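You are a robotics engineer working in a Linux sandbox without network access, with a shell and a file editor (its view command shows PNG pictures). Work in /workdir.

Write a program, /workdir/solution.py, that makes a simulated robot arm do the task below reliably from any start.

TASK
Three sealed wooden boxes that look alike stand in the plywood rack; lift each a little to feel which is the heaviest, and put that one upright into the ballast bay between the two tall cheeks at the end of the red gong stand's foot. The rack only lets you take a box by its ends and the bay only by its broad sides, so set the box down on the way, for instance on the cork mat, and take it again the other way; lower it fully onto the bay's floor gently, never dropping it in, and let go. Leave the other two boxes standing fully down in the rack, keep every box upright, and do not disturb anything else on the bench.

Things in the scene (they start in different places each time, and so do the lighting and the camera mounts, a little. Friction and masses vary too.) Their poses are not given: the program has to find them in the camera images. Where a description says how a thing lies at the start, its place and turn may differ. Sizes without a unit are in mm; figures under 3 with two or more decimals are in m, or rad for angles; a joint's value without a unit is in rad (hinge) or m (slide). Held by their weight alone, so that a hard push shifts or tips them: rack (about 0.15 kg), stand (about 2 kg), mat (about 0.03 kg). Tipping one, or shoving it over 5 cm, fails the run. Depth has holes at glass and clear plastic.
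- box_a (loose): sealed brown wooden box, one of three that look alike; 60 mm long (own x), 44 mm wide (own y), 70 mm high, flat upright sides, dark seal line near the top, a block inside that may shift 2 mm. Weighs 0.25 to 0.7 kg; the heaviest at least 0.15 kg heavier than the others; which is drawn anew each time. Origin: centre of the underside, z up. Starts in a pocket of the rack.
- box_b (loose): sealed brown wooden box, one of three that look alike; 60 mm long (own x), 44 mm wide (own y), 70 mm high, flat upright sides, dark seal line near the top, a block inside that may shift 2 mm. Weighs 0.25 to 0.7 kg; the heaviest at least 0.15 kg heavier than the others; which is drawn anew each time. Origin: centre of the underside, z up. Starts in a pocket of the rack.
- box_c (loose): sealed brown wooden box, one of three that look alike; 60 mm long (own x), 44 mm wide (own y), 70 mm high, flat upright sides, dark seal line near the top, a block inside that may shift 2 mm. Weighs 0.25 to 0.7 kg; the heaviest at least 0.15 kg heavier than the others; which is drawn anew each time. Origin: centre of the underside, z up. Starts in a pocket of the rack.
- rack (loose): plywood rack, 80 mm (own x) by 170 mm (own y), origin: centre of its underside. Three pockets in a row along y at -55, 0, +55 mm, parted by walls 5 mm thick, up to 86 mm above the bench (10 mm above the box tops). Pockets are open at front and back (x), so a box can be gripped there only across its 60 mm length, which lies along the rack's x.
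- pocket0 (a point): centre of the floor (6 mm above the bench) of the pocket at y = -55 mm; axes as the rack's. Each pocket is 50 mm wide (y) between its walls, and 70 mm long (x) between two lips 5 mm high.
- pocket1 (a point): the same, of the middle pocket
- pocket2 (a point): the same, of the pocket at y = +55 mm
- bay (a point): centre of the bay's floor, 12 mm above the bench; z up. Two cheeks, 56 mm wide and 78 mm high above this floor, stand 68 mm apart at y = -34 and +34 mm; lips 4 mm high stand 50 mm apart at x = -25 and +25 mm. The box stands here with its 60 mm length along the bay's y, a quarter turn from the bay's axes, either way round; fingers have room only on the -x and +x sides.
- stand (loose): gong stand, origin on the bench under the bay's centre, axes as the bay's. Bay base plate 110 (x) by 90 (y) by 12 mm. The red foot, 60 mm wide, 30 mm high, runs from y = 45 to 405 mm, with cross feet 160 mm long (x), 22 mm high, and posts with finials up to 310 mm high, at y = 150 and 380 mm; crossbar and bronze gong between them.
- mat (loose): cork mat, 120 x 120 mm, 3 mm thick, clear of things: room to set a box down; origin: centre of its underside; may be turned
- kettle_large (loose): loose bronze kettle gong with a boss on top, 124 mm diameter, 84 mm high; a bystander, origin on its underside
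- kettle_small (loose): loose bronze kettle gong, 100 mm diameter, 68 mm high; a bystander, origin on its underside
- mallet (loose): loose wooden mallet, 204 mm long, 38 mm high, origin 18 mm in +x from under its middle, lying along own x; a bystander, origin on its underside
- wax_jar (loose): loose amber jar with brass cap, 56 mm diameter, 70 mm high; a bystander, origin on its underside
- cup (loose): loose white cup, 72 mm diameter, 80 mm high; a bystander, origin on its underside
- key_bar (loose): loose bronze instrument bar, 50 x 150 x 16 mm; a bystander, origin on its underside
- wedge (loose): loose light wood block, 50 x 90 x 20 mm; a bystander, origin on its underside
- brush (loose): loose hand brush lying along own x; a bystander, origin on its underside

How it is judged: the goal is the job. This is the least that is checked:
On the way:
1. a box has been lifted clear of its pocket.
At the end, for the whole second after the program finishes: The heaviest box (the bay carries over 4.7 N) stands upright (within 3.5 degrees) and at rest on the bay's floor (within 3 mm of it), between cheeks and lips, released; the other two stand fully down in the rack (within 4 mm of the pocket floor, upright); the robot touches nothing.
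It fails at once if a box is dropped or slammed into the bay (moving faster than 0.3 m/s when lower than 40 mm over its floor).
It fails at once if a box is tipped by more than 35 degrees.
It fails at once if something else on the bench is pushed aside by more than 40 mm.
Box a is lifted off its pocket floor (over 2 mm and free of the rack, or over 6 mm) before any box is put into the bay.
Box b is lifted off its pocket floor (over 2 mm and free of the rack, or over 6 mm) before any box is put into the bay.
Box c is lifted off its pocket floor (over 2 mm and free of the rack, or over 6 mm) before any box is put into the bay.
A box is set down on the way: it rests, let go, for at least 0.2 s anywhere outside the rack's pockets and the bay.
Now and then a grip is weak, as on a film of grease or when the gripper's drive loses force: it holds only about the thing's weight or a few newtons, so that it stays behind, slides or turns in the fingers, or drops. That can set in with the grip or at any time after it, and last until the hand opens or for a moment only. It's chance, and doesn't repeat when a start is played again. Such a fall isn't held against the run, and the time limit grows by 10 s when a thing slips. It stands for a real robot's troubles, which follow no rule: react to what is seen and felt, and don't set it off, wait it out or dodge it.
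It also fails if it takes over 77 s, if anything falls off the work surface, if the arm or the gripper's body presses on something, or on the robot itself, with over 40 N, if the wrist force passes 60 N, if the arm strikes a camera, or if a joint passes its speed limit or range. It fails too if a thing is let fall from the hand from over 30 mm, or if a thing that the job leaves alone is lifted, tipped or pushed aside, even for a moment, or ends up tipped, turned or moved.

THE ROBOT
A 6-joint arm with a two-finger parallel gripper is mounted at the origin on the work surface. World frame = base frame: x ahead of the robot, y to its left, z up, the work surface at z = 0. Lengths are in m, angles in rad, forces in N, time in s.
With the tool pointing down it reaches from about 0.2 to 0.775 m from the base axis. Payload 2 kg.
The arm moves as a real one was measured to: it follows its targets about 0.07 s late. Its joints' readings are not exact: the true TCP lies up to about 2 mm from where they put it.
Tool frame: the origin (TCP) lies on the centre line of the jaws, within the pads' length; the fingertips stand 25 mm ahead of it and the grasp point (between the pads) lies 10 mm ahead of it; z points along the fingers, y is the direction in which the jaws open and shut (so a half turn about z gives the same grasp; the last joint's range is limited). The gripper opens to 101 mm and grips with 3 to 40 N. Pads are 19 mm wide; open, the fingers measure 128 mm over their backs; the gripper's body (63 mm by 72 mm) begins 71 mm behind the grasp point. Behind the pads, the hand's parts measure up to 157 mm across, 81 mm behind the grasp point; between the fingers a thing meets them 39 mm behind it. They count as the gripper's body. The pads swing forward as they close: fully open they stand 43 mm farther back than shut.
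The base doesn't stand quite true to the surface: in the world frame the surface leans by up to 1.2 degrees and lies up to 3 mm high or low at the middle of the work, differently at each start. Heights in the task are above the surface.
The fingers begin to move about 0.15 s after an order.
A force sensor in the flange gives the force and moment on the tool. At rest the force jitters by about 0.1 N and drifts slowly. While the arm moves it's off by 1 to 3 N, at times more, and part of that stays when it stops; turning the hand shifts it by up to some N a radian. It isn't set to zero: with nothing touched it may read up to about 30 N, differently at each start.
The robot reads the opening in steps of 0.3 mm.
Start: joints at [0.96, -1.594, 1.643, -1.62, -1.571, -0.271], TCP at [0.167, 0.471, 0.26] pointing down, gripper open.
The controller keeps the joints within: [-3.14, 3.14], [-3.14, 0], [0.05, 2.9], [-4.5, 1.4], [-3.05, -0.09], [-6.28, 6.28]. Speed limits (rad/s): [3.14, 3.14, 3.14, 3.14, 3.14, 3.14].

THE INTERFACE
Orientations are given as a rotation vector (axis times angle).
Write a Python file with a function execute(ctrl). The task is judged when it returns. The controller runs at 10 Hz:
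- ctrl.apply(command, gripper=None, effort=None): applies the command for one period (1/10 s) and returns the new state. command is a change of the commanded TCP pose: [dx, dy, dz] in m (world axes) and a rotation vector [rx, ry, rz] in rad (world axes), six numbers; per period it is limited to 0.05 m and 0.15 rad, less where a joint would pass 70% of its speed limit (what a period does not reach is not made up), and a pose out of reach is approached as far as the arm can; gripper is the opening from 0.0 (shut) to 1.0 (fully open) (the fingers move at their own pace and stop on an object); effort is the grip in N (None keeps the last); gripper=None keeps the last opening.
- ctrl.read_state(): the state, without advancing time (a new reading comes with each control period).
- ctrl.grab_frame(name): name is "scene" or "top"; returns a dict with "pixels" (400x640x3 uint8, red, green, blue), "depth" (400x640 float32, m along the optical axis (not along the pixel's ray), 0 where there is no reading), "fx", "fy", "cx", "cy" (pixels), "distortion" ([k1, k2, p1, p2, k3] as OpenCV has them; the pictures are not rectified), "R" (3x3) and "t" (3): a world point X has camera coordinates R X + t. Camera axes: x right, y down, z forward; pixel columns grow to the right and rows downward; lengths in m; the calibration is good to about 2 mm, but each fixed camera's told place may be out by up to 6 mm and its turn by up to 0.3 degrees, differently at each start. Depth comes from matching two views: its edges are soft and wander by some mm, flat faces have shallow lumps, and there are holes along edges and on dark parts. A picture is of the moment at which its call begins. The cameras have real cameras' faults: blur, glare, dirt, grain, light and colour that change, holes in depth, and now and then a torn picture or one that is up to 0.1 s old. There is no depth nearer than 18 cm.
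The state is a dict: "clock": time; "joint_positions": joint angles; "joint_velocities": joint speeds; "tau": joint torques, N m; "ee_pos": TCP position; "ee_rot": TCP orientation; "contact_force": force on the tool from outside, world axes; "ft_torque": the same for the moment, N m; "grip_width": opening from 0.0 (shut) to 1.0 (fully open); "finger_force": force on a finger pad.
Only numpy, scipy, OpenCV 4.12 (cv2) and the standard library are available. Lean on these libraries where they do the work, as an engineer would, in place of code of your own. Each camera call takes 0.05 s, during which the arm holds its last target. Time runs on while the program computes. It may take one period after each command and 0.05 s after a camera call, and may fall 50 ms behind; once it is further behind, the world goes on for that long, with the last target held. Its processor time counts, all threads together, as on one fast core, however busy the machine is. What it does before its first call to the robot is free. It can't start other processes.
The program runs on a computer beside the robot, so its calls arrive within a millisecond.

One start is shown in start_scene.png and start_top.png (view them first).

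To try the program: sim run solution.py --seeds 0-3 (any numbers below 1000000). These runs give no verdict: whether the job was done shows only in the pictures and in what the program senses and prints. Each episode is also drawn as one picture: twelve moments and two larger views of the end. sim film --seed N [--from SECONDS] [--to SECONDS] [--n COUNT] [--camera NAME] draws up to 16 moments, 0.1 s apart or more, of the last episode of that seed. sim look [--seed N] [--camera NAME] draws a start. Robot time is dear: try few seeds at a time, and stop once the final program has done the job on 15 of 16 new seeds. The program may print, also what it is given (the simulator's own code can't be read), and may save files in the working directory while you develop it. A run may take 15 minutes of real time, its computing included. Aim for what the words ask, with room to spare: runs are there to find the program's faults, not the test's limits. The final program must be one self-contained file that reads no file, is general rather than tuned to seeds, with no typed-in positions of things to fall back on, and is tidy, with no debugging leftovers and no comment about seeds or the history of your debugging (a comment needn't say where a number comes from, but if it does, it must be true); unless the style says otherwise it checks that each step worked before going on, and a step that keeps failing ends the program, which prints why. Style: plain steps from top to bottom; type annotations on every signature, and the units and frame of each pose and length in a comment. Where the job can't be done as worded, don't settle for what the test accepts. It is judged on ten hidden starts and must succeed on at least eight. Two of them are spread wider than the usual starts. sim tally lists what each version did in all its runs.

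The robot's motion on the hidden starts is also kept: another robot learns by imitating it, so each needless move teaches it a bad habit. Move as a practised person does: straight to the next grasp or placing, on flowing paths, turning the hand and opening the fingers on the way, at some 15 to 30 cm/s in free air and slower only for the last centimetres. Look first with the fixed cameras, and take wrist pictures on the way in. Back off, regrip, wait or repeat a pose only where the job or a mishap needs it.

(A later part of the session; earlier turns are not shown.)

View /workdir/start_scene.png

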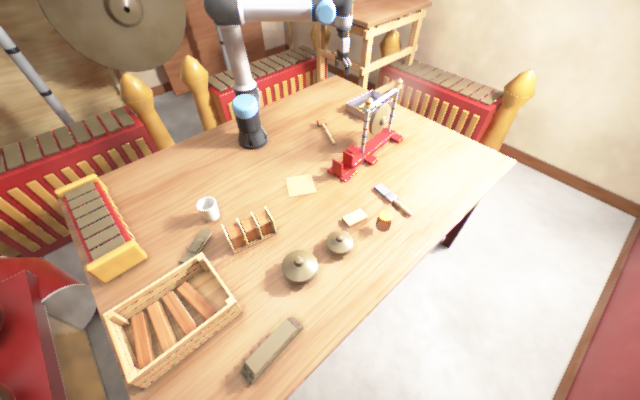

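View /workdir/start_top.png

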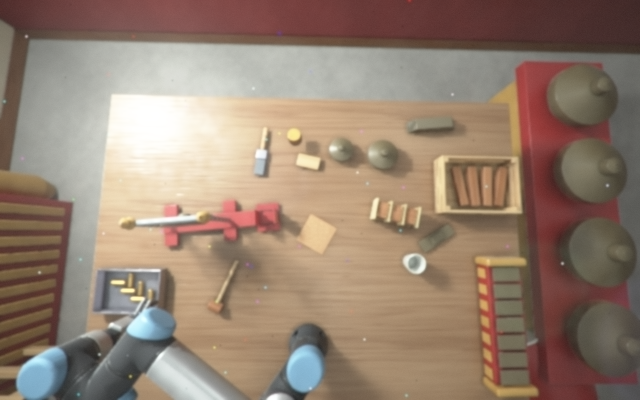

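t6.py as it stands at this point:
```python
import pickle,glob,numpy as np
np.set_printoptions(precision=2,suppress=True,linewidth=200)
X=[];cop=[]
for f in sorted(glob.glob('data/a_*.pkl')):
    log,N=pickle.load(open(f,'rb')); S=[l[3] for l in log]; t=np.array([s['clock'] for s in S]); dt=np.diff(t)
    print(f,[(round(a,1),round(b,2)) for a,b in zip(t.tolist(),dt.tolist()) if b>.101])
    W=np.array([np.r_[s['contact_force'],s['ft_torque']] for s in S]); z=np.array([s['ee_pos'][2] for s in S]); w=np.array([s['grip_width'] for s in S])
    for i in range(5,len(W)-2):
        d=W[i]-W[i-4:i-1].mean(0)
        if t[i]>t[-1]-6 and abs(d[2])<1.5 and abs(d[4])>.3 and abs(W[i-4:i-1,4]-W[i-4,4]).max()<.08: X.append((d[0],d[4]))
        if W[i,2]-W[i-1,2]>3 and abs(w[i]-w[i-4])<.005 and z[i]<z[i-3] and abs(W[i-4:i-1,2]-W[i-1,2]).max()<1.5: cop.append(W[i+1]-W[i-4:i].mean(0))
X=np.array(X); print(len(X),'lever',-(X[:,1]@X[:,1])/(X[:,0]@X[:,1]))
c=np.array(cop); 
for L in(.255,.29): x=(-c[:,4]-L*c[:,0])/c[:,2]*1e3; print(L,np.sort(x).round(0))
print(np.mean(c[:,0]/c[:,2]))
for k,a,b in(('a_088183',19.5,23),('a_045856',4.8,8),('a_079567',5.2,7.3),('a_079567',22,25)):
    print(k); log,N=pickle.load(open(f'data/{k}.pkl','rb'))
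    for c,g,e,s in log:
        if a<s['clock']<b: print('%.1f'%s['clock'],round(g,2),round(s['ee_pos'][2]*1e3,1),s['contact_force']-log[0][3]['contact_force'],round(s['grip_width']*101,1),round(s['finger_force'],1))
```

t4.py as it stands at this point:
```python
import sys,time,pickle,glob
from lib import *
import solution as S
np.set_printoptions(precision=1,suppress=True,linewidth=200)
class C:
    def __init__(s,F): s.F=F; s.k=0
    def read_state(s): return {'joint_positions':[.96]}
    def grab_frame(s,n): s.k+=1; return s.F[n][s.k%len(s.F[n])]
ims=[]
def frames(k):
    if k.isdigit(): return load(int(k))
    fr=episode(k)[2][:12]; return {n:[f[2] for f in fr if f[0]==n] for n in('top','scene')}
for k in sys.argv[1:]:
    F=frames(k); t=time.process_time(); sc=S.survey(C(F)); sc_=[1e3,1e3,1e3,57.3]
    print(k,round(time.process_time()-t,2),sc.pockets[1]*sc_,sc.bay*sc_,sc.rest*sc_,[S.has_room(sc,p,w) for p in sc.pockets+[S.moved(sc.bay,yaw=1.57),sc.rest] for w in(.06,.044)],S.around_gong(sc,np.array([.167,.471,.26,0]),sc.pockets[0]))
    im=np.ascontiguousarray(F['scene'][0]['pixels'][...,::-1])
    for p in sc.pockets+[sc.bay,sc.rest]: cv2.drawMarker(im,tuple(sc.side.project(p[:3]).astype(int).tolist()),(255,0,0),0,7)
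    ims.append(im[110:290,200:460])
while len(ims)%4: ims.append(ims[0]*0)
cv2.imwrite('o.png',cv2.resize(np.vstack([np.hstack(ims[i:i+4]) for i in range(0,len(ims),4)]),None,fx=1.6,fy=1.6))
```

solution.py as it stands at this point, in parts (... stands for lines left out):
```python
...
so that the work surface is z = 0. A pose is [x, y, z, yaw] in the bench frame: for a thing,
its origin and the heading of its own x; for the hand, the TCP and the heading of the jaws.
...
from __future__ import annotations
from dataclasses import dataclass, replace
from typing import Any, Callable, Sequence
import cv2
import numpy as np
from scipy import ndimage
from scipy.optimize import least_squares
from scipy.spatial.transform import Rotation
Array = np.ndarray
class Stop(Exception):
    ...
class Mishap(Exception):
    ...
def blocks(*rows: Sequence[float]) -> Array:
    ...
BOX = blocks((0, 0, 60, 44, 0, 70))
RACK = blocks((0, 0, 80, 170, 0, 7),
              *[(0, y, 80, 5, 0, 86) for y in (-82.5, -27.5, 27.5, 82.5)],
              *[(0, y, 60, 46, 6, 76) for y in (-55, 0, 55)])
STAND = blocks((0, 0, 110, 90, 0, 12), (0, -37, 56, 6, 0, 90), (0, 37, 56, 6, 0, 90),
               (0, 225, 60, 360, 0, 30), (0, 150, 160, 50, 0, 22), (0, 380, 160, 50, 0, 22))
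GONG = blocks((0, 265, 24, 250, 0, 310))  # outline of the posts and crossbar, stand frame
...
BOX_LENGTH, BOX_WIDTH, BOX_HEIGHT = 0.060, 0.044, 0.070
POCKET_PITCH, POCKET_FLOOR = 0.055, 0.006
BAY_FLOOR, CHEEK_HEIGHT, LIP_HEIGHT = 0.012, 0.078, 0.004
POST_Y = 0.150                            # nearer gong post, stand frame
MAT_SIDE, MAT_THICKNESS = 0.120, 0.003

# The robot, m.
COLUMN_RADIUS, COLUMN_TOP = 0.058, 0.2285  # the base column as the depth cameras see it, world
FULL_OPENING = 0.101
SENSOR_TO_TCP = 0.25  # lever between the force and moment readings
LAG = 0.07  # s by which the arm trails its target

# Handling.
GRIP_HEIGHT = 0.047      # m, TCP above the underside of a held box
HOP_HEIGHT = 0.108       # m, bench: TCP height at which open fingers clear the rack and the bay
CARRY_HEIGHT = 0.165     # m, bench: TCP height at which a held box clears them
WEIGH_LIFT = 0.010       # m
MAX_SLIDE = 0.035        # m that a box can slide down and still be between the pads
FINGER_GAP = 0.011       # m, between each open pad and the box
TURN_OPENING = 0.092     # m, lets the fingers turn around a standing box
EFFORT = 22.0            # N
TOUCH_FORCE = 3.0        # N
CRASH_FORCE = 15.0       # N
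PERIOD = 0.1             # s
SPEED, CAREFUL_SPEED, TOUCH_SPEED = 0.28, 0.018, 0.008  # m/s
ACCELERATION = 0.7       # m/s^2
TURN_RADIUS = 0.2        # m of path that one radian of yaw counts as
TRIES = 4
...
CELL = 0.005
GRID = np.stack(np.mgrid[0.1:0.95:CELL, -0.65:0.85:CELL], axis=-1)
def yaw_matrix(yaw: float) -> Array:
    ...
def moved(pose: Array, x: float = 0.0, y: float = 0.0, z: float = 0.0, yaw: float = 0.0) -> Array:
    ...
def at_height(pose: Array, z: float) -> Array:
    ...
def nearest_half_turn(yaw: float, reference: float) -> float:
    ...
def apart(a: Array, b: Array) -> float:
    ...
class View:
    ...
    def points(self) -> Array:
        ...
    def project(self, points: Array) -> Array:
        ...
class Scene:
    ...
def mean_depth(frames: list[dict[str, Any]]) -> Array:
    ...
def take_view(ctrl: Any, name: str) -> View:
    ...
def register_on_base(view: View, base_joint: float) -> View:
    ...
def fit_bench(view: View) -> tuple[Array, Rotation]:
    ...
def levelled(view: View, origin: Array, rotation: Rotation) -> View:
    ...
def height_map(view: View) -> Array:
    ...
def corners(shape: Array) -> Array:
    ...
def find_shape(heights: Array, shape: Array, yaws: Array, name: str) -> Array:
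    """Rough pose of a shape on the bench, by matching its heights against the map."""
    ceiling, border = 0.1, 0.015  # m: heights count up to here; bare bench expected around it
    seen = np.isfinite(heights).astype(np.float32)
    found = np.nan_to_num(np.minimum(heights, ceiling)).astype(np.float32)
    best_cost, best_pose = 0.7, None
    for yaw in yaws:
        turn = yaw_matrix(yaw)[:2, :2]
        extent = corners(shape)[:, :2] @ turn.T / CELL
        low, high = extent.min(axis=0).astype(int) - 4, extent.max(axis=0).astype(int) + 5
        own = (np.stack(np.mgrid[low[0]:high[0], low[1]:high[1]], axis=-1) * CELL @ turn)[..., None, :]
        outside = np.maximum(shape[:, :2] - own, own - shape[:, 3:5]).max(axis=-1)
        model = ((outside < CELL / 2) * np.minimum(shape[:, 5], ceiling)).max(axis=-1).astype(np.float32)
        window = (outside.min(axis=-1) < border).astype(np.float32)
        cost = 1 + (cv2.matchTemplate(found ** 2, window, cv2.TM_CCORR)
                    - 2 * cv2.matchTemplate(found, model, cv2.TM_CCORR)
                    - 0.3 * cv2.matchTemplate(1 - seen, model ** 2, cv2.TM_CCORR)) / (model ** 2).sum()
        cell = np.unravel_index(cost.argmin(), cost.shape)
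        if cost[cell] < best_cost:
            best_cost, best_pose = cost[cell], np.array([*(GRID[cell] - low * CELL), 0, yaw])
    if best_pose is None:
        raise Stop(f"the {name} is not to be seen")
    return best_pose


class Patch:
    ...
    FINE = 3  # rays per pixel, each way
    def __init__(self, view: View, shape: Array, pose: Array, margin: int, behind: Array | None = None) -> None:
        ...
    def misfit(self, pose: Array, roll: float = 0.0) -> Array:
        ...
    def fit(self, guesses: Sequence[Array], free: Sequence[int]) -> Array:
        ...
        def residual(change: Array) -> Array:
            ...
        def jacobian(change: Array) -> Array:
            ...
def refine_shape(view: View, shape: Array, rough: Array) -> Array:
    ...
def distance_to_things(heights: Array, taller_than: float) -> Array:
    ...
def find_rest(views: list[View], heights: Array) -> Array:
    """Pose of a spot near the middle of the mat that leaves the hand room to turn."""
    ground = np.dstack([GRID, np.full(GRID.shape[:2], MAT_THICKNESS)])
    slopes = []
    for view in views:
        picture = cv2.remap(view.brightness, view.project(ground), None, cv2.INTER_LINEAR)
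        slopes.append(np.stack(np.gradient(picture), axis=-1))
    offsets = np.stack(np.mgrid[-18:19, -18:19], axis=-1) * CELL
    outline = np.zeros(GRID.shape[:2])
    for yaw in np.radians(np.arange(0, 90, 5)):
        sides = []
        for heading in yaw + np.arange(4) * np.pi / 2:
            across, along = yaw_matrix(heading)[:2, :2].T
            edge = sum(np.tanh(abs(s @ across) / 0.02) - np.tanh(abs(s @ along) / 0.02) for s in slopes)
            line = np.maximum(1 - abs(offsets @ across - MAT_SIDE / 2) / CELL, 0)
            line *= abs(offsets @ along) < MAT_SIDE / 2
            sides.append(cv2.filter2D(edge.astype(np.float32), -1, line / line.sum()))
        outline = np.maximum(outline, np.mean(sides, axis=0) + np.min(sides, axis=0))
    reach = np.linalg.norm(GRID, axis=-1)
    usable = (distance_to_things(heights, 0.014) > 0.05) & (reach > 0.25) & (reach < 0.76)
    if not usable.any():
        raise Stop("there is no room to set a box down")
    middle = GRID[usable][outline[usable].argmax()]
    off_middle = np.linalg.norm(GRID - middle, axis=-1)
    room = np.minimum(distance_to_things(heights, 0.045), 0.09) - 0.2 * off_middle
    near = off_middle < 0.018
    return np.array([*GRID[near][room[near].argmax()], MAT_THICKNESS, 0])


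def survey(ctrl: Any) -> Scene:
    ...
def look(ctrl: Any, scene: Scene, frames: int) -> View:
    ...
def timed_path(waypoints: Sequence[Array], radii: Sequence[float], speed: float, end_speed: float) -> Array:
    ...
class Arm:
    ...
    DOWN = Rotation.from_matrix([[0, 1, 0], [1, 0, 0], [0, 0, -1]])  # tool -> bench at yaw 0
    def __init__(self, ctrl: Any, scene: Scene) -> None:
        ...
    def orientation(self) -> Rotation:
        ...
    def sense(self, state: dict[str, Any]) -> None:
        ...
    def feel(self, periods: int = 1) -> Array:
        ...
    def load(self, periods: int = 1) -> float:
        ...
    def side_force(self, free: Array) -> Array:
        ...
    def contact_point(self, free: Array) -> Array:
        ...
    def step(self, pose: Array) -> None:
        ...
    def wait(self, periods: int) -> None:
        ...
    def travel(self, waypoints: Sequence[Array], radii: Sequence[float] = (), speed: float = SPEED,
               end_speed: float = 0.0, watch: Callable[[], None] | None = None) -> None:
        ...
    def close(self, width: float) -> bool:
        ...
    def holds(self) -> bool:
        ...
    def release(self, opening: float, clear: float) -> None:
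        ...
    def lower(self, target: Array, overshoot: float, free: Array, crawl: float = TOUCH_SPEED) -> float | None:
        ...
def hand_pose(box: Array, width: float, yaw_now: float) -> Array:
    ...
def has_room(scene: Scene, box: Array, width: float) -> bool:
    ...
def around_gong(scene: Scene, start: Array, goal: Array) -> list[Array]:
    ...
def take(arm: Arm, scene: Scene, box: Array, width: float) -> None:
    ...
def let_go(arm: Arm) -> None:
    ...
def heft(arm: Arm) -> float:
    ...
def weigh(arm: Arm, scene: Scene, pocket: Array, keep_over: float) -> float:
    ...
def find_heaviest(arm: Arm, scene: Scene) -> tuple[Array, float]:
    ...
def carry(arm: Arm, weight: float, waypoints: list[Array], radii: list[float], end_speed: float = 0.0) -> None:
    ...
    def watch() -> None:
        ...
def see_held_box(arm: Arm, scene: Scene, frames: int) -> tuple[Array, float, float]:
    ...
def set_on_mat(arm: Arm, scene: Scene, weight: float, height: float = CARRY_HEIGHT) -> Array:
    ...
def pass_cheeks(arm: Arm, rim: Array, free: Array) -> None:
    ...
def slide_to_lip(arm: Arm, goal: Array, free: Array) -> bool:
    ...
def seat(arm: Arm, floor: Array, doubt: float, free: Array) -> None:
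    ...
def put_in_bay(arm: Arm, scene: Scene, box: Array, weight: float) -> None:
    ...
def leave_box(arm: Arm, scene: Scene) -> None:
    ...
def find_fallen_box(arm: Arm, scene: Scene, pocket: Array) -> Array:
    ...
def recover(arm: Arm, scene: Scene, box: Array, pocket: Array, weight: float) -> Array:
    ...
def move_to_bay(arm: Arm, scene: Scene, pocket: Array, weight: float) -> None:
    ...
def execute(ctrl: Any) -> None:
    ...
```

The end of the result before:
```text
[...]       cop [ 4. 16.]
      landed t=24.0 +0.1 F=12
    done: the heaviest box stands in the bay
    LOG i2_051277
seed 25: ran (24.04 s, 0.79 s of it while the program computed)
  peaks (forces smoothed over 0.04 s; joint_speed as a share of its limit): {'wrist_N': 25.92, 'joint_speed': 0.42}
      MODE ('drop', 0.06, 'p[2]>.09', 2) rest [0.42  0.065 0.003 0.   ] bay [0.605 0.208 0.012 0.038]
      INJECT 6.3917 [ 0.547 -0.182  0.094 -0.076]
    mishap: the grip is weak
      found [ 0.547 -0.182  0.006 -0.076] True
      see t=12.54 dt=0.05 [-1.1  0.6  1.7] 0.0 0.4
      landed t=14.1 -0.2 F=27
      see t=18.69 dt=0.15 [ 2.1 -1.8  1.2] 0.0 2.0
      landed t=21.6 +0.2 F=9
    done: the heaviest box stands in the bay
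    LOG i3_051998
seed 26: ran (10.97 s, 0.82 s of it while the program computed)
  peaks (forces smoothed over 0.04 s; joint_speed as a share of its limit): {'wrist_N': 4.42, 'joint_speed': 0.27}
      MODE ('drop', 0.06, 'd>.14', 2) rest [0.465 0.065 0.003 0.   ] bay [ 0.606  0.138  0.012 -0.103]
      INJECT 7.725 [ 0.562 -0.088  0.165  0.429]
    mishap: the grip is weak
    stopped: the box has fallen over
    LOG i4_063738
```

```bash
cd /workdir; cat > t9.py <<'E'
import pickle,glob,sys,numpy as np
for f in sorted(sum((glob.glob(f'data/{p}*.pkl') for p in sys.argv[1:]),[])):
    log=pickle.load(open(f,'rb'))[0]; t0=None; out=[]; prev=0; n=0
    for c,g,e,s in log:
        ff=s['finger_force']
        if g==0 and t0 is None and ff>12: t0=s['clock']; n+=1
        elif g and g>0: t0=None
        elif t0 and abs(ff-prev)>2.2: out.append('g%d +%.1fs z%.0f %.0f>%.0f'%(n,s['clock']-t0,s['ee_pos'][2]*1e3,prev,ff))
        prev=ff
    print(f,n,out)
E
python t9.py a_ i
```

```text
data/a_041249.pkl 5 []
data/a_045856.pkl 6 ['g1 +0.2s z52 25>5']
data/a_048232.pkl 4 []
data/a_050766.pkl 5 ['g5 +0.2s z53 20>23']
data/a_052022.pkl 5 []
data/a_054454.pkl 5 ['g1 +0.2s z48 23>26']
data/a_061195.pkl 5 []
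data/a_070075.pkl 4 []
data/a_071282.pkl 4 ['g3 +0.2s z52 23>26']
data/a_079567.pkl 4 ['g4 +3.1s z136 23>38']
data/a_088183.pkl 5 ['g4 +0.2s z56 22>8', 'g4 +0.4s z68 7>24']
data/a_091948.pkl 4 []
data/i1_081035.pkl 2 ['g2 +2.8s z137 22>31']
data/i2_051277.pkl 3 []
data/i2_063564.pkl 2 ['g2 +2.2s z159 22>31']
data/i3_045035.pkl 1 []
data/i3_051998.pkl 3 []
data/i4_063738.pkl 1 []
data/i4_075134.pkl 4 ['g3 +0.1s z107 21>17']
```

```bash
cd /workdir; cat > t10.py <<'E'
import sys,glob,re
src=open('solution.py').read().replace("best_cost, best_pose = 0.7, None","best_cost, best_pose = 0.7, None; ALL=[]").replace("        if cost[cell] < best_cost:","        ALL.append((cost[cell],*(GRID[cell] - low * CELL),yaw))\n        if cost[cell] < best_cost:").replace("    if best_pose is None:","    A=np.array(ALL); print('   ',name,'%.2f'%best_cost,'next %.2f'%A[np.hypot(*(A[:,1:3]-best_pose[:2]).T)>.06,0].min(initial=9),end='')\n    if best_pose is None:")
open('sol_dbg.py','w').write(src)
sys.argv=['x']+[f[5:-4] for f in sorted(glob.glob('data/a_*.pkl')+glob.glob('data/i*.pkl'))]
exec(open('t4.py').read().replace('import solution','import sol_dbg').replace(",[S.has_room(sc,p,w) for p in sc.pockets+[S.moved(sc.bay,yaw=1.57),sc.rest] for w in(.06,.044)]",""))
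E
OMP_NUM_THREADS=1 python t10.py; sed -n '355,800p' solution.py
```

View /workdir/o.png

```text
    gong stand 0.24 next 0.33    rack 0.10 next 0.48a_041249 4.36 [ 506.7 -370.5    6.    -4.3] [511.7 218.1  12.    0.7] [475.  40.   3.   0.] []
    gong stand 0.22 next 0.33    rack 0.10 next 0.48a_045856 4.45 [ 413.1 -344.8    6.   -13.4] [465.6 155.1  12.   -6. ] [580.  10.   3.   0.] []
    gong stand 0.25 next 0.46    rack 0.09 next 0.48a_048232 3.93 [ 593.7 -181.3    6.     7.9] [596.  310.5  12.    4.6] [505.  20.   3.   0.] []
    gong stand 0.27 next 0.35    rack 0.12 next 0.47a_050766 4.18 [ 616.2 -206.7    6.    -3.8] [512.4 222.5  12.   -6.5] [475. -45.   3.   0.] []
    gong stand 0.24 next 0.45    rack 0.08 next 0.50a_052022 4.53 [ 522.2 -305.3    6.    -6.7] [617.5 307.   12.  -10.9] [520. -25.   3.   0.] []
    gong stand 0.27 next 0.48    rack 0.09 next 0.46a_054454 4.48 [ 497.1 -270.4    6.   -13.5] [609.4 315.9  12.   -3.3] [460. -15.   3.   0.] []
    gong stand 0.26 next 0.37    rack 0.07 next 0.40a_061195 3.56 [ 575.8 -187.9    6.   -12. ] [692.7 178.8  12.    1. ] [530.  45.   3.   0.] []
    gong stand 0.21 next 0.32    rack 0.09 next 0.45a_070075 4.85 [ 629.9 -247.4    6.    -9.3] [615.8  70.2  12.    3.3] [ 455. -100.    3.    0.] []
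    gong stand 0.25 next 0.47    rack 0.10 next 0.41a_071282 4.25 [466.8 -79.5   6.  -12.6] [620.1 313.3  12.   -0.7] [625. -70.   3.   0.] []
    gong stand 0.26 next 0.34    rack 0.09 next 0.40a_079567 4.87 [ 450.5 -326.7    6.    10.5] [546.6 217.9  12.   -7.8] [575.  20.   3.   0.] []
    gong stand 0.21 next 0.32    rack 0.09 next 0.49a_088183 4.16 [ 620.2 -254.8    6.   -10.4] [580.3 167.   12.   -5. ] [460.  35.   3.   0.] []
    gong stand 0.26 next 0.45    rack 0.08 next 0.41a_091948 4.46 [ 524.  -213.2    6.    11.5] [604.  353.5  12.   -1.4] [585.  15.   3.   0.] []
    gong stand 0.31 next 0.40    rack 0.09 next 0.47i1_081035 4.42 [ 498.1 -115.4    6.     0.9] [511.3 198.8  12.   -0.6] [505.  70.   3.   0.] []
    gong stand 0.23 next 0.33    rack 0.07 next 0.48i2_051277 3.96 [ 416.5 -308.3    6.     0.1] [459.3 219.2  12.    5.6] [580. 100.   3.   0.] []
    gong stand 0.19 next 0.31    rack 0.10 next 0.40i2_063564 4.26 [ 656.4 -146.6    6.   -11.8] [558.8  74.2  12.    5.9] [ 475. -100.    3.    0.] [array([ 0.4,  0.1,  0.1, -0.1])]
    gong stand 0.25 next 0.47    rack 0.09 next 0.48i3_045035 3.96 [ 489.9 -215.4    6.     3.9] [593.2 316.7  12.    6.5] [465.  45.   3.   0.] []
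    gong stand 0.32 next 0.41    rack 0.10 next 0.43i3_051998 4.3 [ 546.8 -181.8    6.    -4.4] [604.7 208.2  12.    2.2] [420.  65.   3.   0.] []
    gong stand 0.19 next 0.31    rack 0.11 next 0.47i4_063738 4.22 [ 642.4 -213.4    6.     6.3] [605.6 137.6  12.   -5.9] [465.  65.   3.   0.] []
    gong stand 0.22 next 0.30    rack 0.11 next 0.42i4_075134 5.2 [ 624.4 -263.8    6.   -11. ] [575.2 131.   12.    7.2] [430. -15.   3.   0.] []
    """Fresh depth from the oblique camera."""
    return replace(scene.side, depth=mean_depth([ctrl.grab_frame(scene.side.name) for _ in range(frames)]))


# ---------------------------------------------------------------- moving and feeling

def timed_path(waypoints: Sequence[Array], radii: Sequence[float], speed: float, end_speed: float) -> Array:
    """One hand pose per period along the waypoints, each corner rounded by its radius (m)."""
    scale = np.array([1, 1, 1, TURN_RADIUS])
    points = np.array(waypoints) * scale
    curve = [points[0]]
    for before, corner, after, radius in zip(points, points[1:], points[2:], radii):
        entry, leaving = (corner + (end - corner) * min(0.5, radius / (np.linalg.norm(end - corner) + 1e-9))
                          for end in (before, after))
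        curve += [(1 - s) ** 2 * entry + 2 * s * (1 - s) * corner + s ** 2 * leaving for s in np.linspace(0, 1, 60)]
    curve = np.array(curve + [points[-1]])
    distance = np.append(0, np.cumsum(np.linalg.norm(np.diff(curve, axis=0), axis=1)))
    if distance[-1] < 1e-5:
        return curve[-1:] / scale
    along, spacing = np.linspace(0, distance[-1], 8 + int(distance[-1] / 0.003), retstep=True)
    curve = np.column_stack([np.interp(along, distance, axis) for axis in curve.T])

    bend = np.linalg.norm(np.diff(curve[:, :3], 2, axis=0), axis=1) / spacing ** 2
    squared = np.concatenate([[0], np.minimum(speed ** 2, ACCELERATION / (bend + 1e-9)), [end_speed ** 2]])
    speeds = np.sqrt((squared + 2 * ACCELERATION * abs(along[:, None] - along)).min(axis=1))
    times = np.append(0, np.cumsum(2 * spacing / (speeds[1:] + speeds[:-1])))
    ticks = np.linspace(0, times[-1], int(np.ceil(times[-1] / PERIOD)) + 1)[1:]
    return np.column_stack([np.interp(ticks, times, axis) for axis in curve.T]) / scale


class Arm:
    """The hand, commanded and sensed in the bench frame."""
    DOWN = Rotation.from_matrix([[0, 1, 0], [1, 0, 0], [0, 0, -1]])  # tool -> bench at yaw 0

    def __init__(self, ctrl: Any, scene: Scene) -> None:
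        self.ctrl, self.origin, self.bench = ctrl, scene.bench_origin, scene.bench_rotation
        self.readings: list[Array] = []  # one per period, see feel()
        self.opening = FULL_OPENING      # m, ordered
        self.held_width = 0.0            # m, of the box in the hand; 0 when the hand is open
        self.empty_force = 0.0           # N, upward reading of the empty hand at the last grip
        self.grip_offset = GRIP_HEIGHT   # m, TCP above the held box's underside
        state = ctrl.read_state()
        self.sense(state)
        self.sent = state["ee_pos"], Rotation.from_rotvec(state["ee_rot"])  # last target, world
        jaws = (self.bench.inv() * self.sent[1]).apply([0, 1, 0])
        self.pose = np.append(self.position, np.arctan2(jaws[1], jaws[0]))  # commanded
        self.taken_at = self.pose                                           # at the last grip
        self.lean = (self.sent[1] * self.orientation().inv()).as_rotvec()   # fades on the first move

    def orientation(self) -> Rotation:
        """World orientation of the tool, square to the bench at the commanded yaw."""
        return self.bench * Rotation.from_euler("z", self.pose[3]) * self.DOWN

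    def sense(self, state: dict[str, Any]) -> None:
        """Take in a controller state."""
        to_bench = self.bench.inv()
        self.position = to_bench.apply(state["ee_pos"] - self.origin)  # m, measured TCP
        wrench = to_bench.apply([state["contact_force"], state["ft_torque"]])
        self.readings.append(np.append(wrench, state["finger_force"]))
        self.width = state["grip_width"] * FULL_OPENING                # m, measured

    def feel(self, periods: int = 1) -> Array:
        """Force (3, N), moment (3, N m), both in bench axes, and finger force (N): mean of the last periods."""
        return np.mean(self.readings[-periods:], axis=0)

    def load(self, periods: int = 1) -> float:
        """Weight (N) hanging in the hand."""
        return self.empty_force - self.feel(periods)[2]

    def side_force(self, free: Array) -> Array:
        """Horizontal push (N, bench) on the box since the reading `free`, read from the quieter moment."""
        moment = (self.feel() - free)[3:6]
        return np.array([-moment[1], moment[0]]) / (SENSOR_TO_TCP + self.grip_offset)

    def contact_point(self, free: Array) -> Array:
        """Where the held box is pressed from below: m from the TCP, along and across the jaws."""
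        free = np.mean([r for r in self.readings if r[2] < free[2] + TOUCH_FORCE / 2][-3:], axis=0)  # less drift
        for _ in range(3):  # a firmer press gives a clearer reading
            self.step(moved(self.pose, z=-0.0002 if self.feel()[2] - free[2] < 12 else 0.0))
        fx, fy, fz, mx, my = (self.feel(2) - free)[:5]
        lever = SENSOR_TO_TCP + self.grip_offset
        return np.array([-my - lever * fx, mx - lever * fy]) / fz @ yaw_matrix(self.pose[3])[:2, :2]

    def step(self, pose: Array) -> None:
        """Command a hand pose for one period."""
        self.pose, self.lean = pose, 0.85 * self.lean
        position = self.bench.apply(pose[:3]) + self.origin
        rotation = Rotation.from_rotvec(self.lean) * self.orientation()
        command = np.append(position - self.sent[0], (rotation * self.sent[1].inv()).as_rotvec())
        self.sent = position, rotation
        self.sense(self.ctrl.apply(command, gripper=self.opening / FULL_OPENING, effort=EFFORT))

    def wait(self, periods: int) -> None:
        """Hold the pose."""
        for _ in range(periods):
            self.step(self.pose)

    def travel(self, waypoints: Sequence[Array], radii: Sequence[float] = (), speed: float = SPEED,
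               end_speed: float = 0.0, watch: Callable[[], None] | None = None) -> None:
        """Follow a rounded path of hand poses, calling `watch` every period."""
        free = self.feel()
        for pose in timed_path([self.pose, *waypoints], radii, speed, end_speed):
            self.step(pose)
            if watch:
                watch()
            elif not self.held_width and np.linalg.norm((self.feel() - free)[:3]) > 2 * CRASH_FORCE:
                raise Stop("the open hand ran into something")

    def close(self, width: float) -> bool:
        """Close on a box of the given width (m); True if the fingers stopped on it."""
        self.opening, empty = 0.0, []
        for _ in range(12):
            before = self.width
            self.wait(1)
            if self.width > width + 0.012:
                empty.append(self.feel()[2])
            elif abs(self.width - before) < 0.0005:
                break
        self.held_width, self.empty_force = width, np.mean(empty or [self.empty_force])
        self.taken_at = at_height(self.pose, self.position[2])
        return self.holds()

    def holds(self) -> bool:
        """Whether the box is between the pads."""
        return abs(self.width - self.held_width) < 0.005

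    def release(self, opening: float, clear: float) -> None:
        """Open towards `opening` (m) and return once the jaws are `clear` (m) wide."""
        self.opening, self.held_width = opening, 0.0
        for _ in range(20):
            self.wait(1)
            if self.width >= clear:
                return
        raise Stop("the fingers do not open")

    def lower(self, target: Array, overshoot: float, free: Array, crawl: float = TOUCH_SPEED) -> float | None:
        """Lower the held box, slowing to `crawl` (m/s) for the hand pose where it should land.

        Returns the TCP height (m, bench) at which it is borne, or None if it still hangs
        `overshoot` (m) below the target. `free` is the reading with the box hanging.
        """
        target, jolted = target.copy(), False
        pace = max(0.0, (self.position[2] - self.pose[2]) / LAG)  # m/s
        while self.pose[2] > target[2] - overshoot:
            left = self.pose[2] - target[2]
            pace = max(crawl, min(4 * (left - 0.003), 0.15, pace + ACCELERATION * PERIOD))
            if jolted or abs(self.feel()[6] - free[6]) > 1.5:  # it may have slid, and land early
                pace = min(pace, max(CAREFUL_SPEED, 4 * (left - MAX_SLIDE)))
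            pose = self.pose + (target - self.pose) * min(1.0, 1.5 * pace * PERIOD / max(left, 1e-6))
            self.step(at_height(pose, self.pose[2] - pace * PERIOD))
            if self.feel()[2] > free[2] + TOUCH_FORCE:
                self.step(moved(self.pose, z=0.6 * (pace - TOUCH_SPEED) * PERIOD))
                pace, jolted = 0.0, True
            if not self.holds():
                raise Mishap("the box fell out of the fingers")
            if self.feel()[2] > free[2] + TOUCH_FORCE:
                return self.position[2]
            push = self.side_force(free)
            if np.linalg.norm(push) > 2.0:  # give way to a wall that rubs
                target[:2] += 0.0005 * push / np.linalg.norm(push)
        return None


# ---------------------------------------------------------------- the steps of the job

def hand_pose(box: Array, width: float, yaw_now: float) -> Array:
    """Hand pose that grips a box across its length or its width (m)."""
    jaws = box[3] + (0.0 if width == BOX_LENGTH else np.pi / 2)
    return np.array([box[0], box[1], box[2] + GRIP_HEIGHT, nearest_half_turn(jaws, yaw_now)])


def has_room(scene: Scene, box: Array, width: float) -> bool:
    """Whether there is room for the fingers to grip a box across this width (m)."""
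    own = abs((GRID - box[:2]) @ yaw_matrix(hand_pose(box, width, 0.0)[3])[:2, :2])
    fingers = (abs(own[..., 0] - width / 2 - 0.022) < 0.012) & (own[..., 1] < 0.012)
    return bool((scene.heights[fingers] > box[2] + 0.03).sum() < 4)


def around_gong(scene: Scene, start: Array, goal: Array) -> list[Array]:
    """A hand pose to pass through if the straight way runs too near the gong's post."""
    clearance = 0.16  # m
    post = moved(scene.bay, y=POST_Y)[:2]
    way = goal - start
    share = (post - start[:2]) @ way[:2] / (way[:2] @ way[:2])
    via = start + share * way
    aside = np.array([-way[1], way[0]]) / np.linalg.norm(way[:2])
    aside *= -np.sign(aside @ post)  # towards the robot
    missing = clearance - (via[:2] - post) @ aside
    if not (0 < share < 1 and 0 < missing < 2 * clearance):
        return []
    via[:2] += missing * aside
    return [via]


def take(arm: Arm, scene: Scene, box: Array, width: float) -> None:
    """Bring the open hand to a standing box and grip it across the given width (m)."""
    grasp = hand_pose(box, width, arm.pose[3])
    if apart(arm.pose, grasp) < 0.005:
        arm.travel([grasp])
    else:
        arm.opening = width + 2 * FINGER_GAP
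        above = at_height(grasp, max(HOP_HEIGHT, box[2] + BOX_HEIGHT + 0.03))
        if arm.pose[2] < above[2]:
            arm.travel([at_height(arm.pose, above[2]), above, grasp], [0.027, 0.027])
        else:
            above[2] += 0.02
            via = around_gong(scene, arm.pose, above)
            arm.travel([*via, above, grasp], [0.12] * len(via) + [0.04])
    if not arm.close(width):
        raise Mishap(f"the fingers closed to {arm.width * 1000:.0f} mm, not on the box")
    arm.grip_offset = arm.taken_at[2] - box[2]


def let_go(arm: Arm) -> None:
    """Open the fingers a little from a box that stands."""
    arm.release(arm.held_width + 2 * FINGER_GAP, arm.held_width + FINGER_GAP)


def heft(arm: Arm) -> float:
    """Lift the gripped box a little, hold it still and return the weight (N) felt."""
    arm.travel([moved(arm.pose, z=WEIGH_LIFT)], speed=0.035)
    arm.wait(4)
    return arm.load(3)


def weigh(arm: Arm, scene: Scene, pocket: Array, keep_over: float) -> float:
    """Lift the box in a pocket and return its weight (N); put it back unless it is over `keep_over`."""
    for _ in range(TRIES):
        try:
            take(arm, scene, pocket, BOX_LENGTH)
            weight = heft(arm)
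            if weight > keep_over and arm.holds():
                return weight
            landed = arm.lower(arm.taken_at, 0.002, arm.feel(3), crawl=0.012)
            if landed is None or landed > arm.taken_at[2] + 0.003 or weight < 1.5:
                raise Mishap("the box did not hang freely")
            let_go(arm)
            return weight
        except Mishap as mishap:
            print(f"weighing again: {mishap}")
            arm.release(BOX_LENGTH + 2 * FINGER_GAP, BOX_LENGTH + 1.5 * FINGER_GAP)
    raise Stop("a box could not be weighed")


def find_heaviest(arm: Arm, scene: Scene) -> tuple[Array, float]:
    """Pocket pose and weight (N) of the heaviest box, which stays in the hand if it came last."""
    margin = 0.8  # N, about half the least difference
    readings: list[list[float]] = []
    for i, pocket in enumerate(scene.pockets):
        keep_over = np.max(readings) + margin if i == len(scene.pockets) - 1 else np.inf
        readings.append([weigh(arm, scene, pocket, keep_over)])
    for _ in range(TRIES):
        weights = np.array([np.mean(r) for r in readings])
        second, first = np.argsort(weights)[-2:]
        print("weights in N:", np.round(weights, 2))
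        if weights[first] - weights[second] > margin:
            return scene.pockets[first], weights[first]
        for i in sorted((first, second), key=lambda i: apart(scene.pockets[i], arm.pose)):
            readings[i].append(weigh(arm, scene, scene.pockets[i], np.inf))
    raise Stop("no box feels clearly the heaviest")


def carry(arm: Arm, weight: float, waypoints: list[Array], radii: list[float], end_speed: float = 0.0) -> None:
    """Move the held box along a path, feeling all the way that it is still held."""
    empty = np.append(arm.feel()[:2], arm.empty_force)  # N, bench
    weak_periods = 0

    def watch() -> None:
        nonlocal weak_periods
        lifting_off = apart(arm.pose, arm.taken_at) < 0.001 and arm.pose[2] < arm.taken_at[2] + 0.05
        weak = arm.load() < 0.4 * weight or (lifting_off and arm.feel()[6] < 0.4 * EFFORT)
        weak_periods = weak_periods + 1 if weak else 0
        if not arm.holds():
            raise Mishap("the box fell out of the fingers")
        if weak_periods >= 2:
            raise Mishap("the grip is weak")
        if np.linalg.norm(arm.feel()[:3] - empty) > weight + CRASH_FORCE:
            raise Mishap("the box caught on something")

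    arm.travel(waypoints, radii, end_speed=end_speed, watch=watch)


def see_held_box(arm: Arm, scene: Scene, frames: int) -> tuple[Array, float, float]:
    """The held box in the oblique camera: its pose, how far it slid down (m) and turned (rad)."""
    long, wide = 1000 * arm.held_width, 1000 * (BOX_LENGTH + BOX_WIDTH - arm.held_width)
    shape = blocks((0, 0, long, wide, 0, 70), *[(side * (long / 2 + 5), 0, 10, 18, 32, 75) for side in (-1, 1)])
    expected = np.append(arm.position - [0, 0, arm.grip_offset], arm.pose[3])
    patch = Patch(look(arm.ctrl, scene, frames), shape, moved(expected, z=-0.015), 6, scene.side.depth)
    guesses = [np.append(moved(expected, z=-slide), 0) for slide in np.linspace(0, MAX_SLIDE, 8)]
    seen = patch.fit(guesses, free=(0, 1, 2, 4))
    slide = expected[2] - seen[2]
    return seen[:4], slide if slide > 0.004 else 0.0, abs(seen[4])


def set_on_mat(arm: Arm, scene: Scene, weight: float, height: float = CARRY_HEIGHT) -> Array:
    """Carry the held box to the mat at a TCP height (m, bench), stand it there and open; returns its pose."""
    sight = scene.rest[:2] - scene.side.eye[:2]
    jaws = nearest_half_turn(np.arctan2(sight[1], sight[0]) + np.pi / 2, arm.pose[3])  # hides it least
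    goal = np.append(scene.rest[:3] + [0, 0, arm.grip_offset], jaws)
    height = max(height, arm.pose[2] + WEIGH_LIFT)
    carry(arm, weight, [at_height(arm.pose, height), at_height(goal, height), moved(goal, z=0.055)],
          [0.03, 0.05], end_speed=0.1)
    _, slide, _ = see_held_box(arm, scene, frames=1)
    landed = arm.lower(moved(goal, z=slide), slide + 0.01, arm.feel(3))
    if landed is None:
        raise Mishap("the box did not come down on the mat")
    turn = 0.0 if arm.held_width == BOX_LENGTH else np.pi / 2
    arm.release(TURN_OPENING, 0.075)
    return np.array([*arm.pose[:2], scene.rest[2], arm.pose[3] + turn])


def pass_cheeks(arm: Arm, rim: Array, free: Array) -> None:
    """Lower the box past the cheeks' tops; `rim` is the hand pose at which it is level with them."""
    if arm.lower(rim, 0.003, free, crawl=0.012) is None:
        return
    side = np.sign(arm.contact_point(free)[1])
    for shift in (-0.004, -0.008, 0.004, 0.008):
        print("the box met a cheek; moving over")
        beside = at_height(moved(rim, y=side * shift), arm.position[2])
        arm.travel([moved(arm.pose, z=0.003), moved(beside, z=0.003)], [0.001], speed=0.02)
        if arm.lower(beside, 0.003, free) is None:
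            return
    raise Mishap("the box does not go between the cheeks")


def slide_to_lip(arm: Arm, goal: Array, free: Array) -> bool:
    """Slide the box level to a hand pose; if a lip stops it, draw back a little and return True."""
    way = goal - arm.pose
    length = np.linalg.norm(way[:2])
    for pose in np.linspace(arm.pose, goal, int(length / 0.001) + 2)[1:]:
        arm.step(pose)
        if arm.side_force(free) @ way[:2] / length < -1.4:
            arm.step(arm.pose - 0.002 * way / length)
            return True
    return False


def seat(arm: Arm, floor: Array, doubt: float, free: Array) -> None:
    """Lower the box onto the bay's floor, between the lips.

    `floor` is the hand pose for that; the box may hang up to `doubt` (m) lower than it assumes.
    """
    landed = arm.lower(moved(floor, z=doubt), doubt + 0.008, free)
    if landed is None or landed > floor[2] + MAX_SLIDE:
        raise Mishap("the box did not come down on the bay's floor")
    if landed < floor[2] + LIP_HEIGHT / 4:
        return
    print(f"the box landed {(landed - floor[2]) * 1000:.1f} mm high; feeling for the lips")
    side, first = np.sign(arm.contact_point(free)[0]), at_height(arm.pose, landed)
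    for shift in (-0.0035, -0.007, 0.0035, 0.007):
        arm.step(at_height(arm.pose, landed + 0.0013))
        arm.wait(1)
        if arm.feel()[2] > free[2] + TOUCH_FORCE:
            raise Mishap("the box does not come up with the hand")
        between_lips = slide_to_lip(arm, moved(first, x=side * shift, z=0.0013), free)
        again = arm.lower(at_height(arm.pose, landed), 2 * LIP_HEIGHT, free)
        if again is not None and (between_lips or again < landed - LIP_HEIGHT / 2):
            return
    raise Mishap("the box does not go between the lips")


def put_in_bay(arm: Arm, scene: Scene, box: Array, weight: float) -> None:
    """Stand the box, held by its broad sides, on the bay's floor; `box` is where it was taken."""
    floor = np.append(scene.bay[:3] + [0, 0, arm.grip_offset], nearest_half_turn(scene.bay[3], arm.pose[3]))
    if apart(box, scene.bay) < 0.01:  # it slipped into the bay, perhaps onto a lip
        if heft(arm) < 0.5 * weight:
            raise Mishap("the grip is weak")
        seat(arm, moved(arm.taken_at, z=-LIP_HEIGHT), LIP_HEIGHT, arm.feel(3))
        return
    height = max(CARRY_HEIGHT, arm.pose[2] + WEIGH_LIFT)
    carry(arm, weight, [at_height(arm.pose, height), at_height(floor, height)], [0.06])
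    arm.wait(1)
    seen, slide, turn = see_held_box(arm, scene, frames=3)
    sighted = arm.position[:2] + scene.bay_in_side[:2] - seen[:2]  # where the hand should be by this look
    if slide > 0.015 or turn > np.radians(8) or apart(sighted, floor) > 0.012:
        raise Mishap("the box has shifted in the fingers")
    floor[:2] = (floor[:2] + sighted) / 2
    free = arm.feel(2)
    pass_cheeks(arm, moved(floor, z=CHEEK_HEIGHT + slide), free)
    seat(arm, at_height(arm.pose, floor[2]), slide, free)


def leave_box(arm: Arm, scene: Scene) -> None:
    """Let go, lift the hand clear and see that the box stands in the bay."""
    let_go(arm)
    arm.travel([at_height(arm.pose, HOP_HEIGHT + 0.02)])
    expected = moved(scene.bay_in_side, yaw=np.pi / 2)
    top = look(arm.ctrl, scene, frames=2).points()
    on_top = (abs((top - expected[:3]) @ yaw_matrix(expected[3]) - [0, 0, BOX_HEIGHT]) < [0.022, 0.016, 0.01])
    if on_top.all(axis=-1).sum() < 8:
        raise Mishap("the box is not seen standing in the bay")


def find_fallen_box(arm: Arm, scene: Scene, pocket: Array) -> Array:
    """Lift the hand out of the way and find the pose of the box that came from this pocket."""
    arm.travel([at_height(arm.pose, max(0.21, arm.pose[2]))])
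    view = look(arm.ctrl, scene, frames=5)
    points = view.points()
    in_pocket = abs((points - pocket[:3]) @ yaw_matrix(pocket[3]) - [0, 0, BOX_HEIGHT]) < [0.024, 0.016, 0.009]
    if in_pocket.all(axis=-1).sum() > 20:
        return pocket
    new = (view.depth < scene.side.depth - 0.015) & (abs(points - [*arm.pose[:2], 0.09]) < [0.25, 0.25, 0.08]).all(-1)
    labels, count = ndimage.label(ndimage.binary_opening(new, np.ones((3, 3))))
    if not count:
        raise Stop("the box is nowhere to be seen")
    blob = points[labels == 1 + np.bincount(labels.ravel())[1:].argmax()]
    top = blob[blob[:, 2] > np.percentile(blob[:, 2], 90) - 0.008].mean(axis=0)
    rough = np.append(top - [0, 0, BOX_HEIGHT], 0)
    if apart(rough, scene.bay) < 0.012 and abs(rough[2] - BAY_FLOOR) < 0.008:
        return moved(scene.bay, yaw=np.pi / 2)
    guesses = [np.append(moved(rough, yaw=yaw), 0) for yaw in np.radians(np.arange(0, 180, 10))]
    box = Patch(view, BOX, rough, 6, scene.side.depth).fit(guesses, free=(0, 1, 2, 3))[:4]
    if box[2] < -0.006:
        raise Stop("the box has fallen over")
    if not (has_room(scene, box, BOX_WIDTH) or has_room(scene, box, BOX_LENGTH)):
        raise Stop("the box has fallen where the fingers have no room")
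    return box


def recover(arm: Arm, scene: Scene, box: Array, pocket: Array, weight: float) -> Array:
    """After a mishap with the box that stood at `box`, get it standing and the hand open; returns its pose."""
    arm.wait(2)
    in_hand = arm.held_width > 0 and arm.holds()
    if in_hand and apart(arm.pose, arm.taken_at) < 0.001:  # still over its place: put it back
        if arm.load(2) > 0.5 * weight:
            slide = np.clip(arm.pose[2] - arm.taken_at[2], 0, MAX_SLIDE)
            arm.lower(moved(arm.taken_at, z=slide), slide + 0.003, arm.feel(2), crawl=CAREFUL_SPEED)
        arm.release(TURN_OPENING, 0.075)
        return box
    if in_hand and (arm.load(2) > 0.5 * weight or heft(arm) > 0.5 * weight):
        return set_on_mat(arm, scene, weight, CARRY_HEIGHT + MAX_SLIDE)
    arm.release(TURN_OPENING, 0.075)
    return find_fallen_box(arm, scene, pocket)


def move_to_bay(arm: Arm, scene: Scene, pocket: Array, weight: float) -> None:
    """Take the box from its pocket to the bay by way of the mat, picking up again after a mishap."""
    box, troubled = pocket, False
    for _ in range(TRIES + 1):
        try:
            if troubled:
                box = recover(arm, scene, box, pocket, weight)
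            if box is pocket or not has_room(scene, box, BOX_WIDTH):
                if not arm.held_width:
                    take(arm, scene, box, BOX_LENGTH)
                box = set_on_mat(arm, scene, weight)
```

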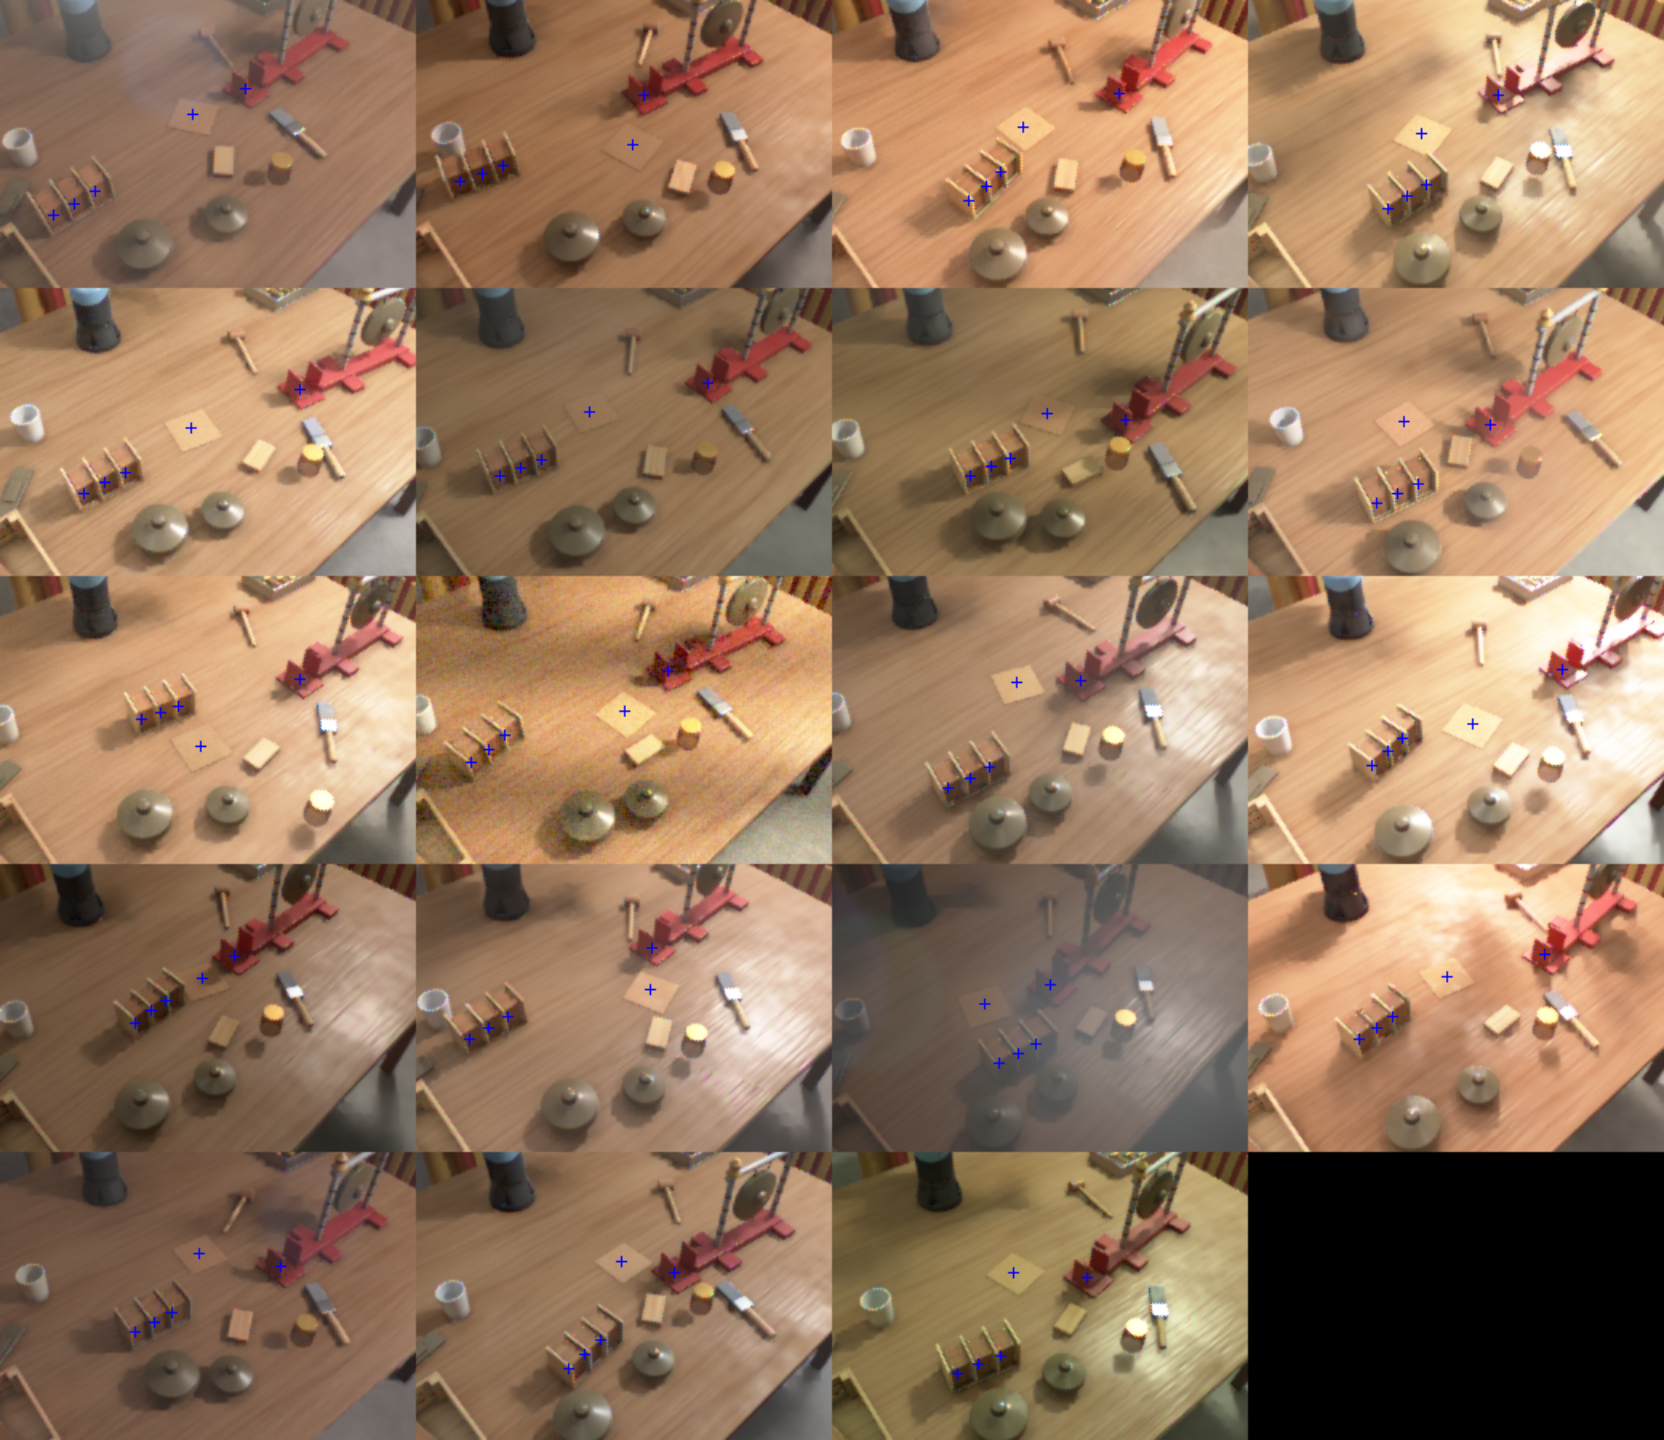

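```bash
cd /workdir; python - <<'E'
s=open('solution.py').read()
def rep(a,b):
    global s
    assert s.count(a)==1,(a,s.count(a)); s=s.replace(a,b)
rep('''        cell = np.unravel_index(cost.argmin(), cost.shape)
''','''        origins = GRID[:cost.shape[0], :cost.shape[1]] - low * CELL
        cost[np.linalg.norm(origins, axis=-1) > REACH] = np.inf
        cell = np.unravel_index(cost.argmin(), cost.shape)
''')
rep("np.array([*(GRID[cell] - low * CELL), 0, yaw])","np.array([*origins[cell], 0, yaw])")
rep('''"""Rough pose of a shape on the bench, by matching its heights against the map."""''','''"""Rough pose of a shape on the bench, within reach, by matching its heights against the map."""''')
rep("FULL_OPENING = 0.101\n","REACH = 0.8           # no thing of the job stands farther from the base\nFULL_OPENING = 0.101\n")
rep("LAG = 0.07  #","LAG = 0.07            #")
rep('''    reach = np.linalg.norm(GRID, axis=-1)
    usable = (distance_to_things(heights, 0.014) > 0.05) & (reach > 0.25) & (reach < 0.76)''','''    radius = np.linalg.norm(GRID, axis=-1)
    usable = (distance_to_things(heights, 0.014) > 0.05) & (radius > 0.25) & (radius < REACH)''')
rep('''    box, troubled = pocket, False
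''','''    box, troubled = pocket, False  # box: the pose at which it last stood
''')
open('solution.py','w').write(s)
E
sim run solution.py --seeds 100-107 | grep -v 'printed:'
```

```text
seed 100: ran (26.52 s, 0.72 s of it while the program computed)
  peaks (forces smoothed over 0.04 s; joint_speed as a share of its limit): {'wrist_N': 11.72, 'joint_speed': 0.42}
    weights in N: [3.6  3.49 6.52]
    done: the heaviest box stands in the bay
seed 101: ran (26.6 s, 0.8 s of it while the program computed)
  peaks (forces smoothed over 0.04 s; joint_speed as a share of its limit): {'wrist_N': 10.26, 'joint_speed': 0.42}
    weights in N: [3.59 5.13 7.29]
    done: the heaviest box stands in the bay
seed 102: ran (29.68 s, 0.88 s of it while the program computed)
  peaks (forces smoothed over 0.04 s; joint_speed as a share of its limit): {'wrist_N': 10.48, 'joint_speed': 0.42}
    weights in N: [6.3  3.61 4.04]
    done: the heaviest box stands in the bay
seed 103: ran (30.52 s, 0.92 s of it while the program computed)
  peaks (forces smoothed over 0.04 s; joint_speed as a share of its limit): {'wrist_N': 10.08, 'joint_speed': 0.42}
    weighing again: the box did not hang freely
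    weights in N: [3.75 4.06 5.89]
    done: the heaviest box stands in the bay
seed 104: ran (31.82 s, 0.82 s of it while the program computed)
  peaks (forces smoothed over 0.04 s; joint_speed as a share of its limit): {'wrist_N': 18.03, 'joint_speed': 0.42}
    weighing again: the box did not hang freely
    weights in N: [4.22 7.03 3.18]
    done: the heaviest box stands in the bay
seed 105: ran (27.05 s, 0.65 s of it while the program computed)
  peaks (forces smoothed over 0.04 s; joint_speed as a share of its limit): {'wrist_N': 13.84, 'joint_speed': 0.42}
    weights in N: [3.33 3.23 6.75]
    done: the heaviest box stands in the bay
seed 106: ran (32.72 s, 0.72 s of it while the program computed)
  peaks (forces smoothed over 0.04 s; joint_speed as a share of its limit): {'wrist_N': 12.31, 'joint_speed': 0.42}
    weighing again: the box did not hang freely
    weights in N: [7.28 3.57 3.4 ]
    done: the heaviest box stands in the bay
seed 107: ran (29.71 s, 0.81 s of it while the program computed)
  peaks (forces smoothed over 0.04 s; joint_speed as a share of its limit): {'wrist_N': 12.81, 'joint_speed': 0.42}
    weights in N: [3.92 6.31 3.43]
    done: the heaviest box stands in the bay
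seed 100 drawn, picture: /workdir/pics/film_42_100.png
seed 101 drawn, picture: /workdir/pics/film_42_101.png
seed 102 drawn, picture: /workdir/pics/film_42_102.png
seed 103 drawn, picture: /workdir/pics/film_42_103.png
seed 104 drawn, picture: /workdir/pics/film_42_104.png
seed 105 drawn, picture: /workdir/pics/film_42_105.png
seed 106 drawn, picture: /workdir/pics/film_42_106.png
seed 107 drawn, picture: /workdir/pics/film_42_107.png
8 run
```

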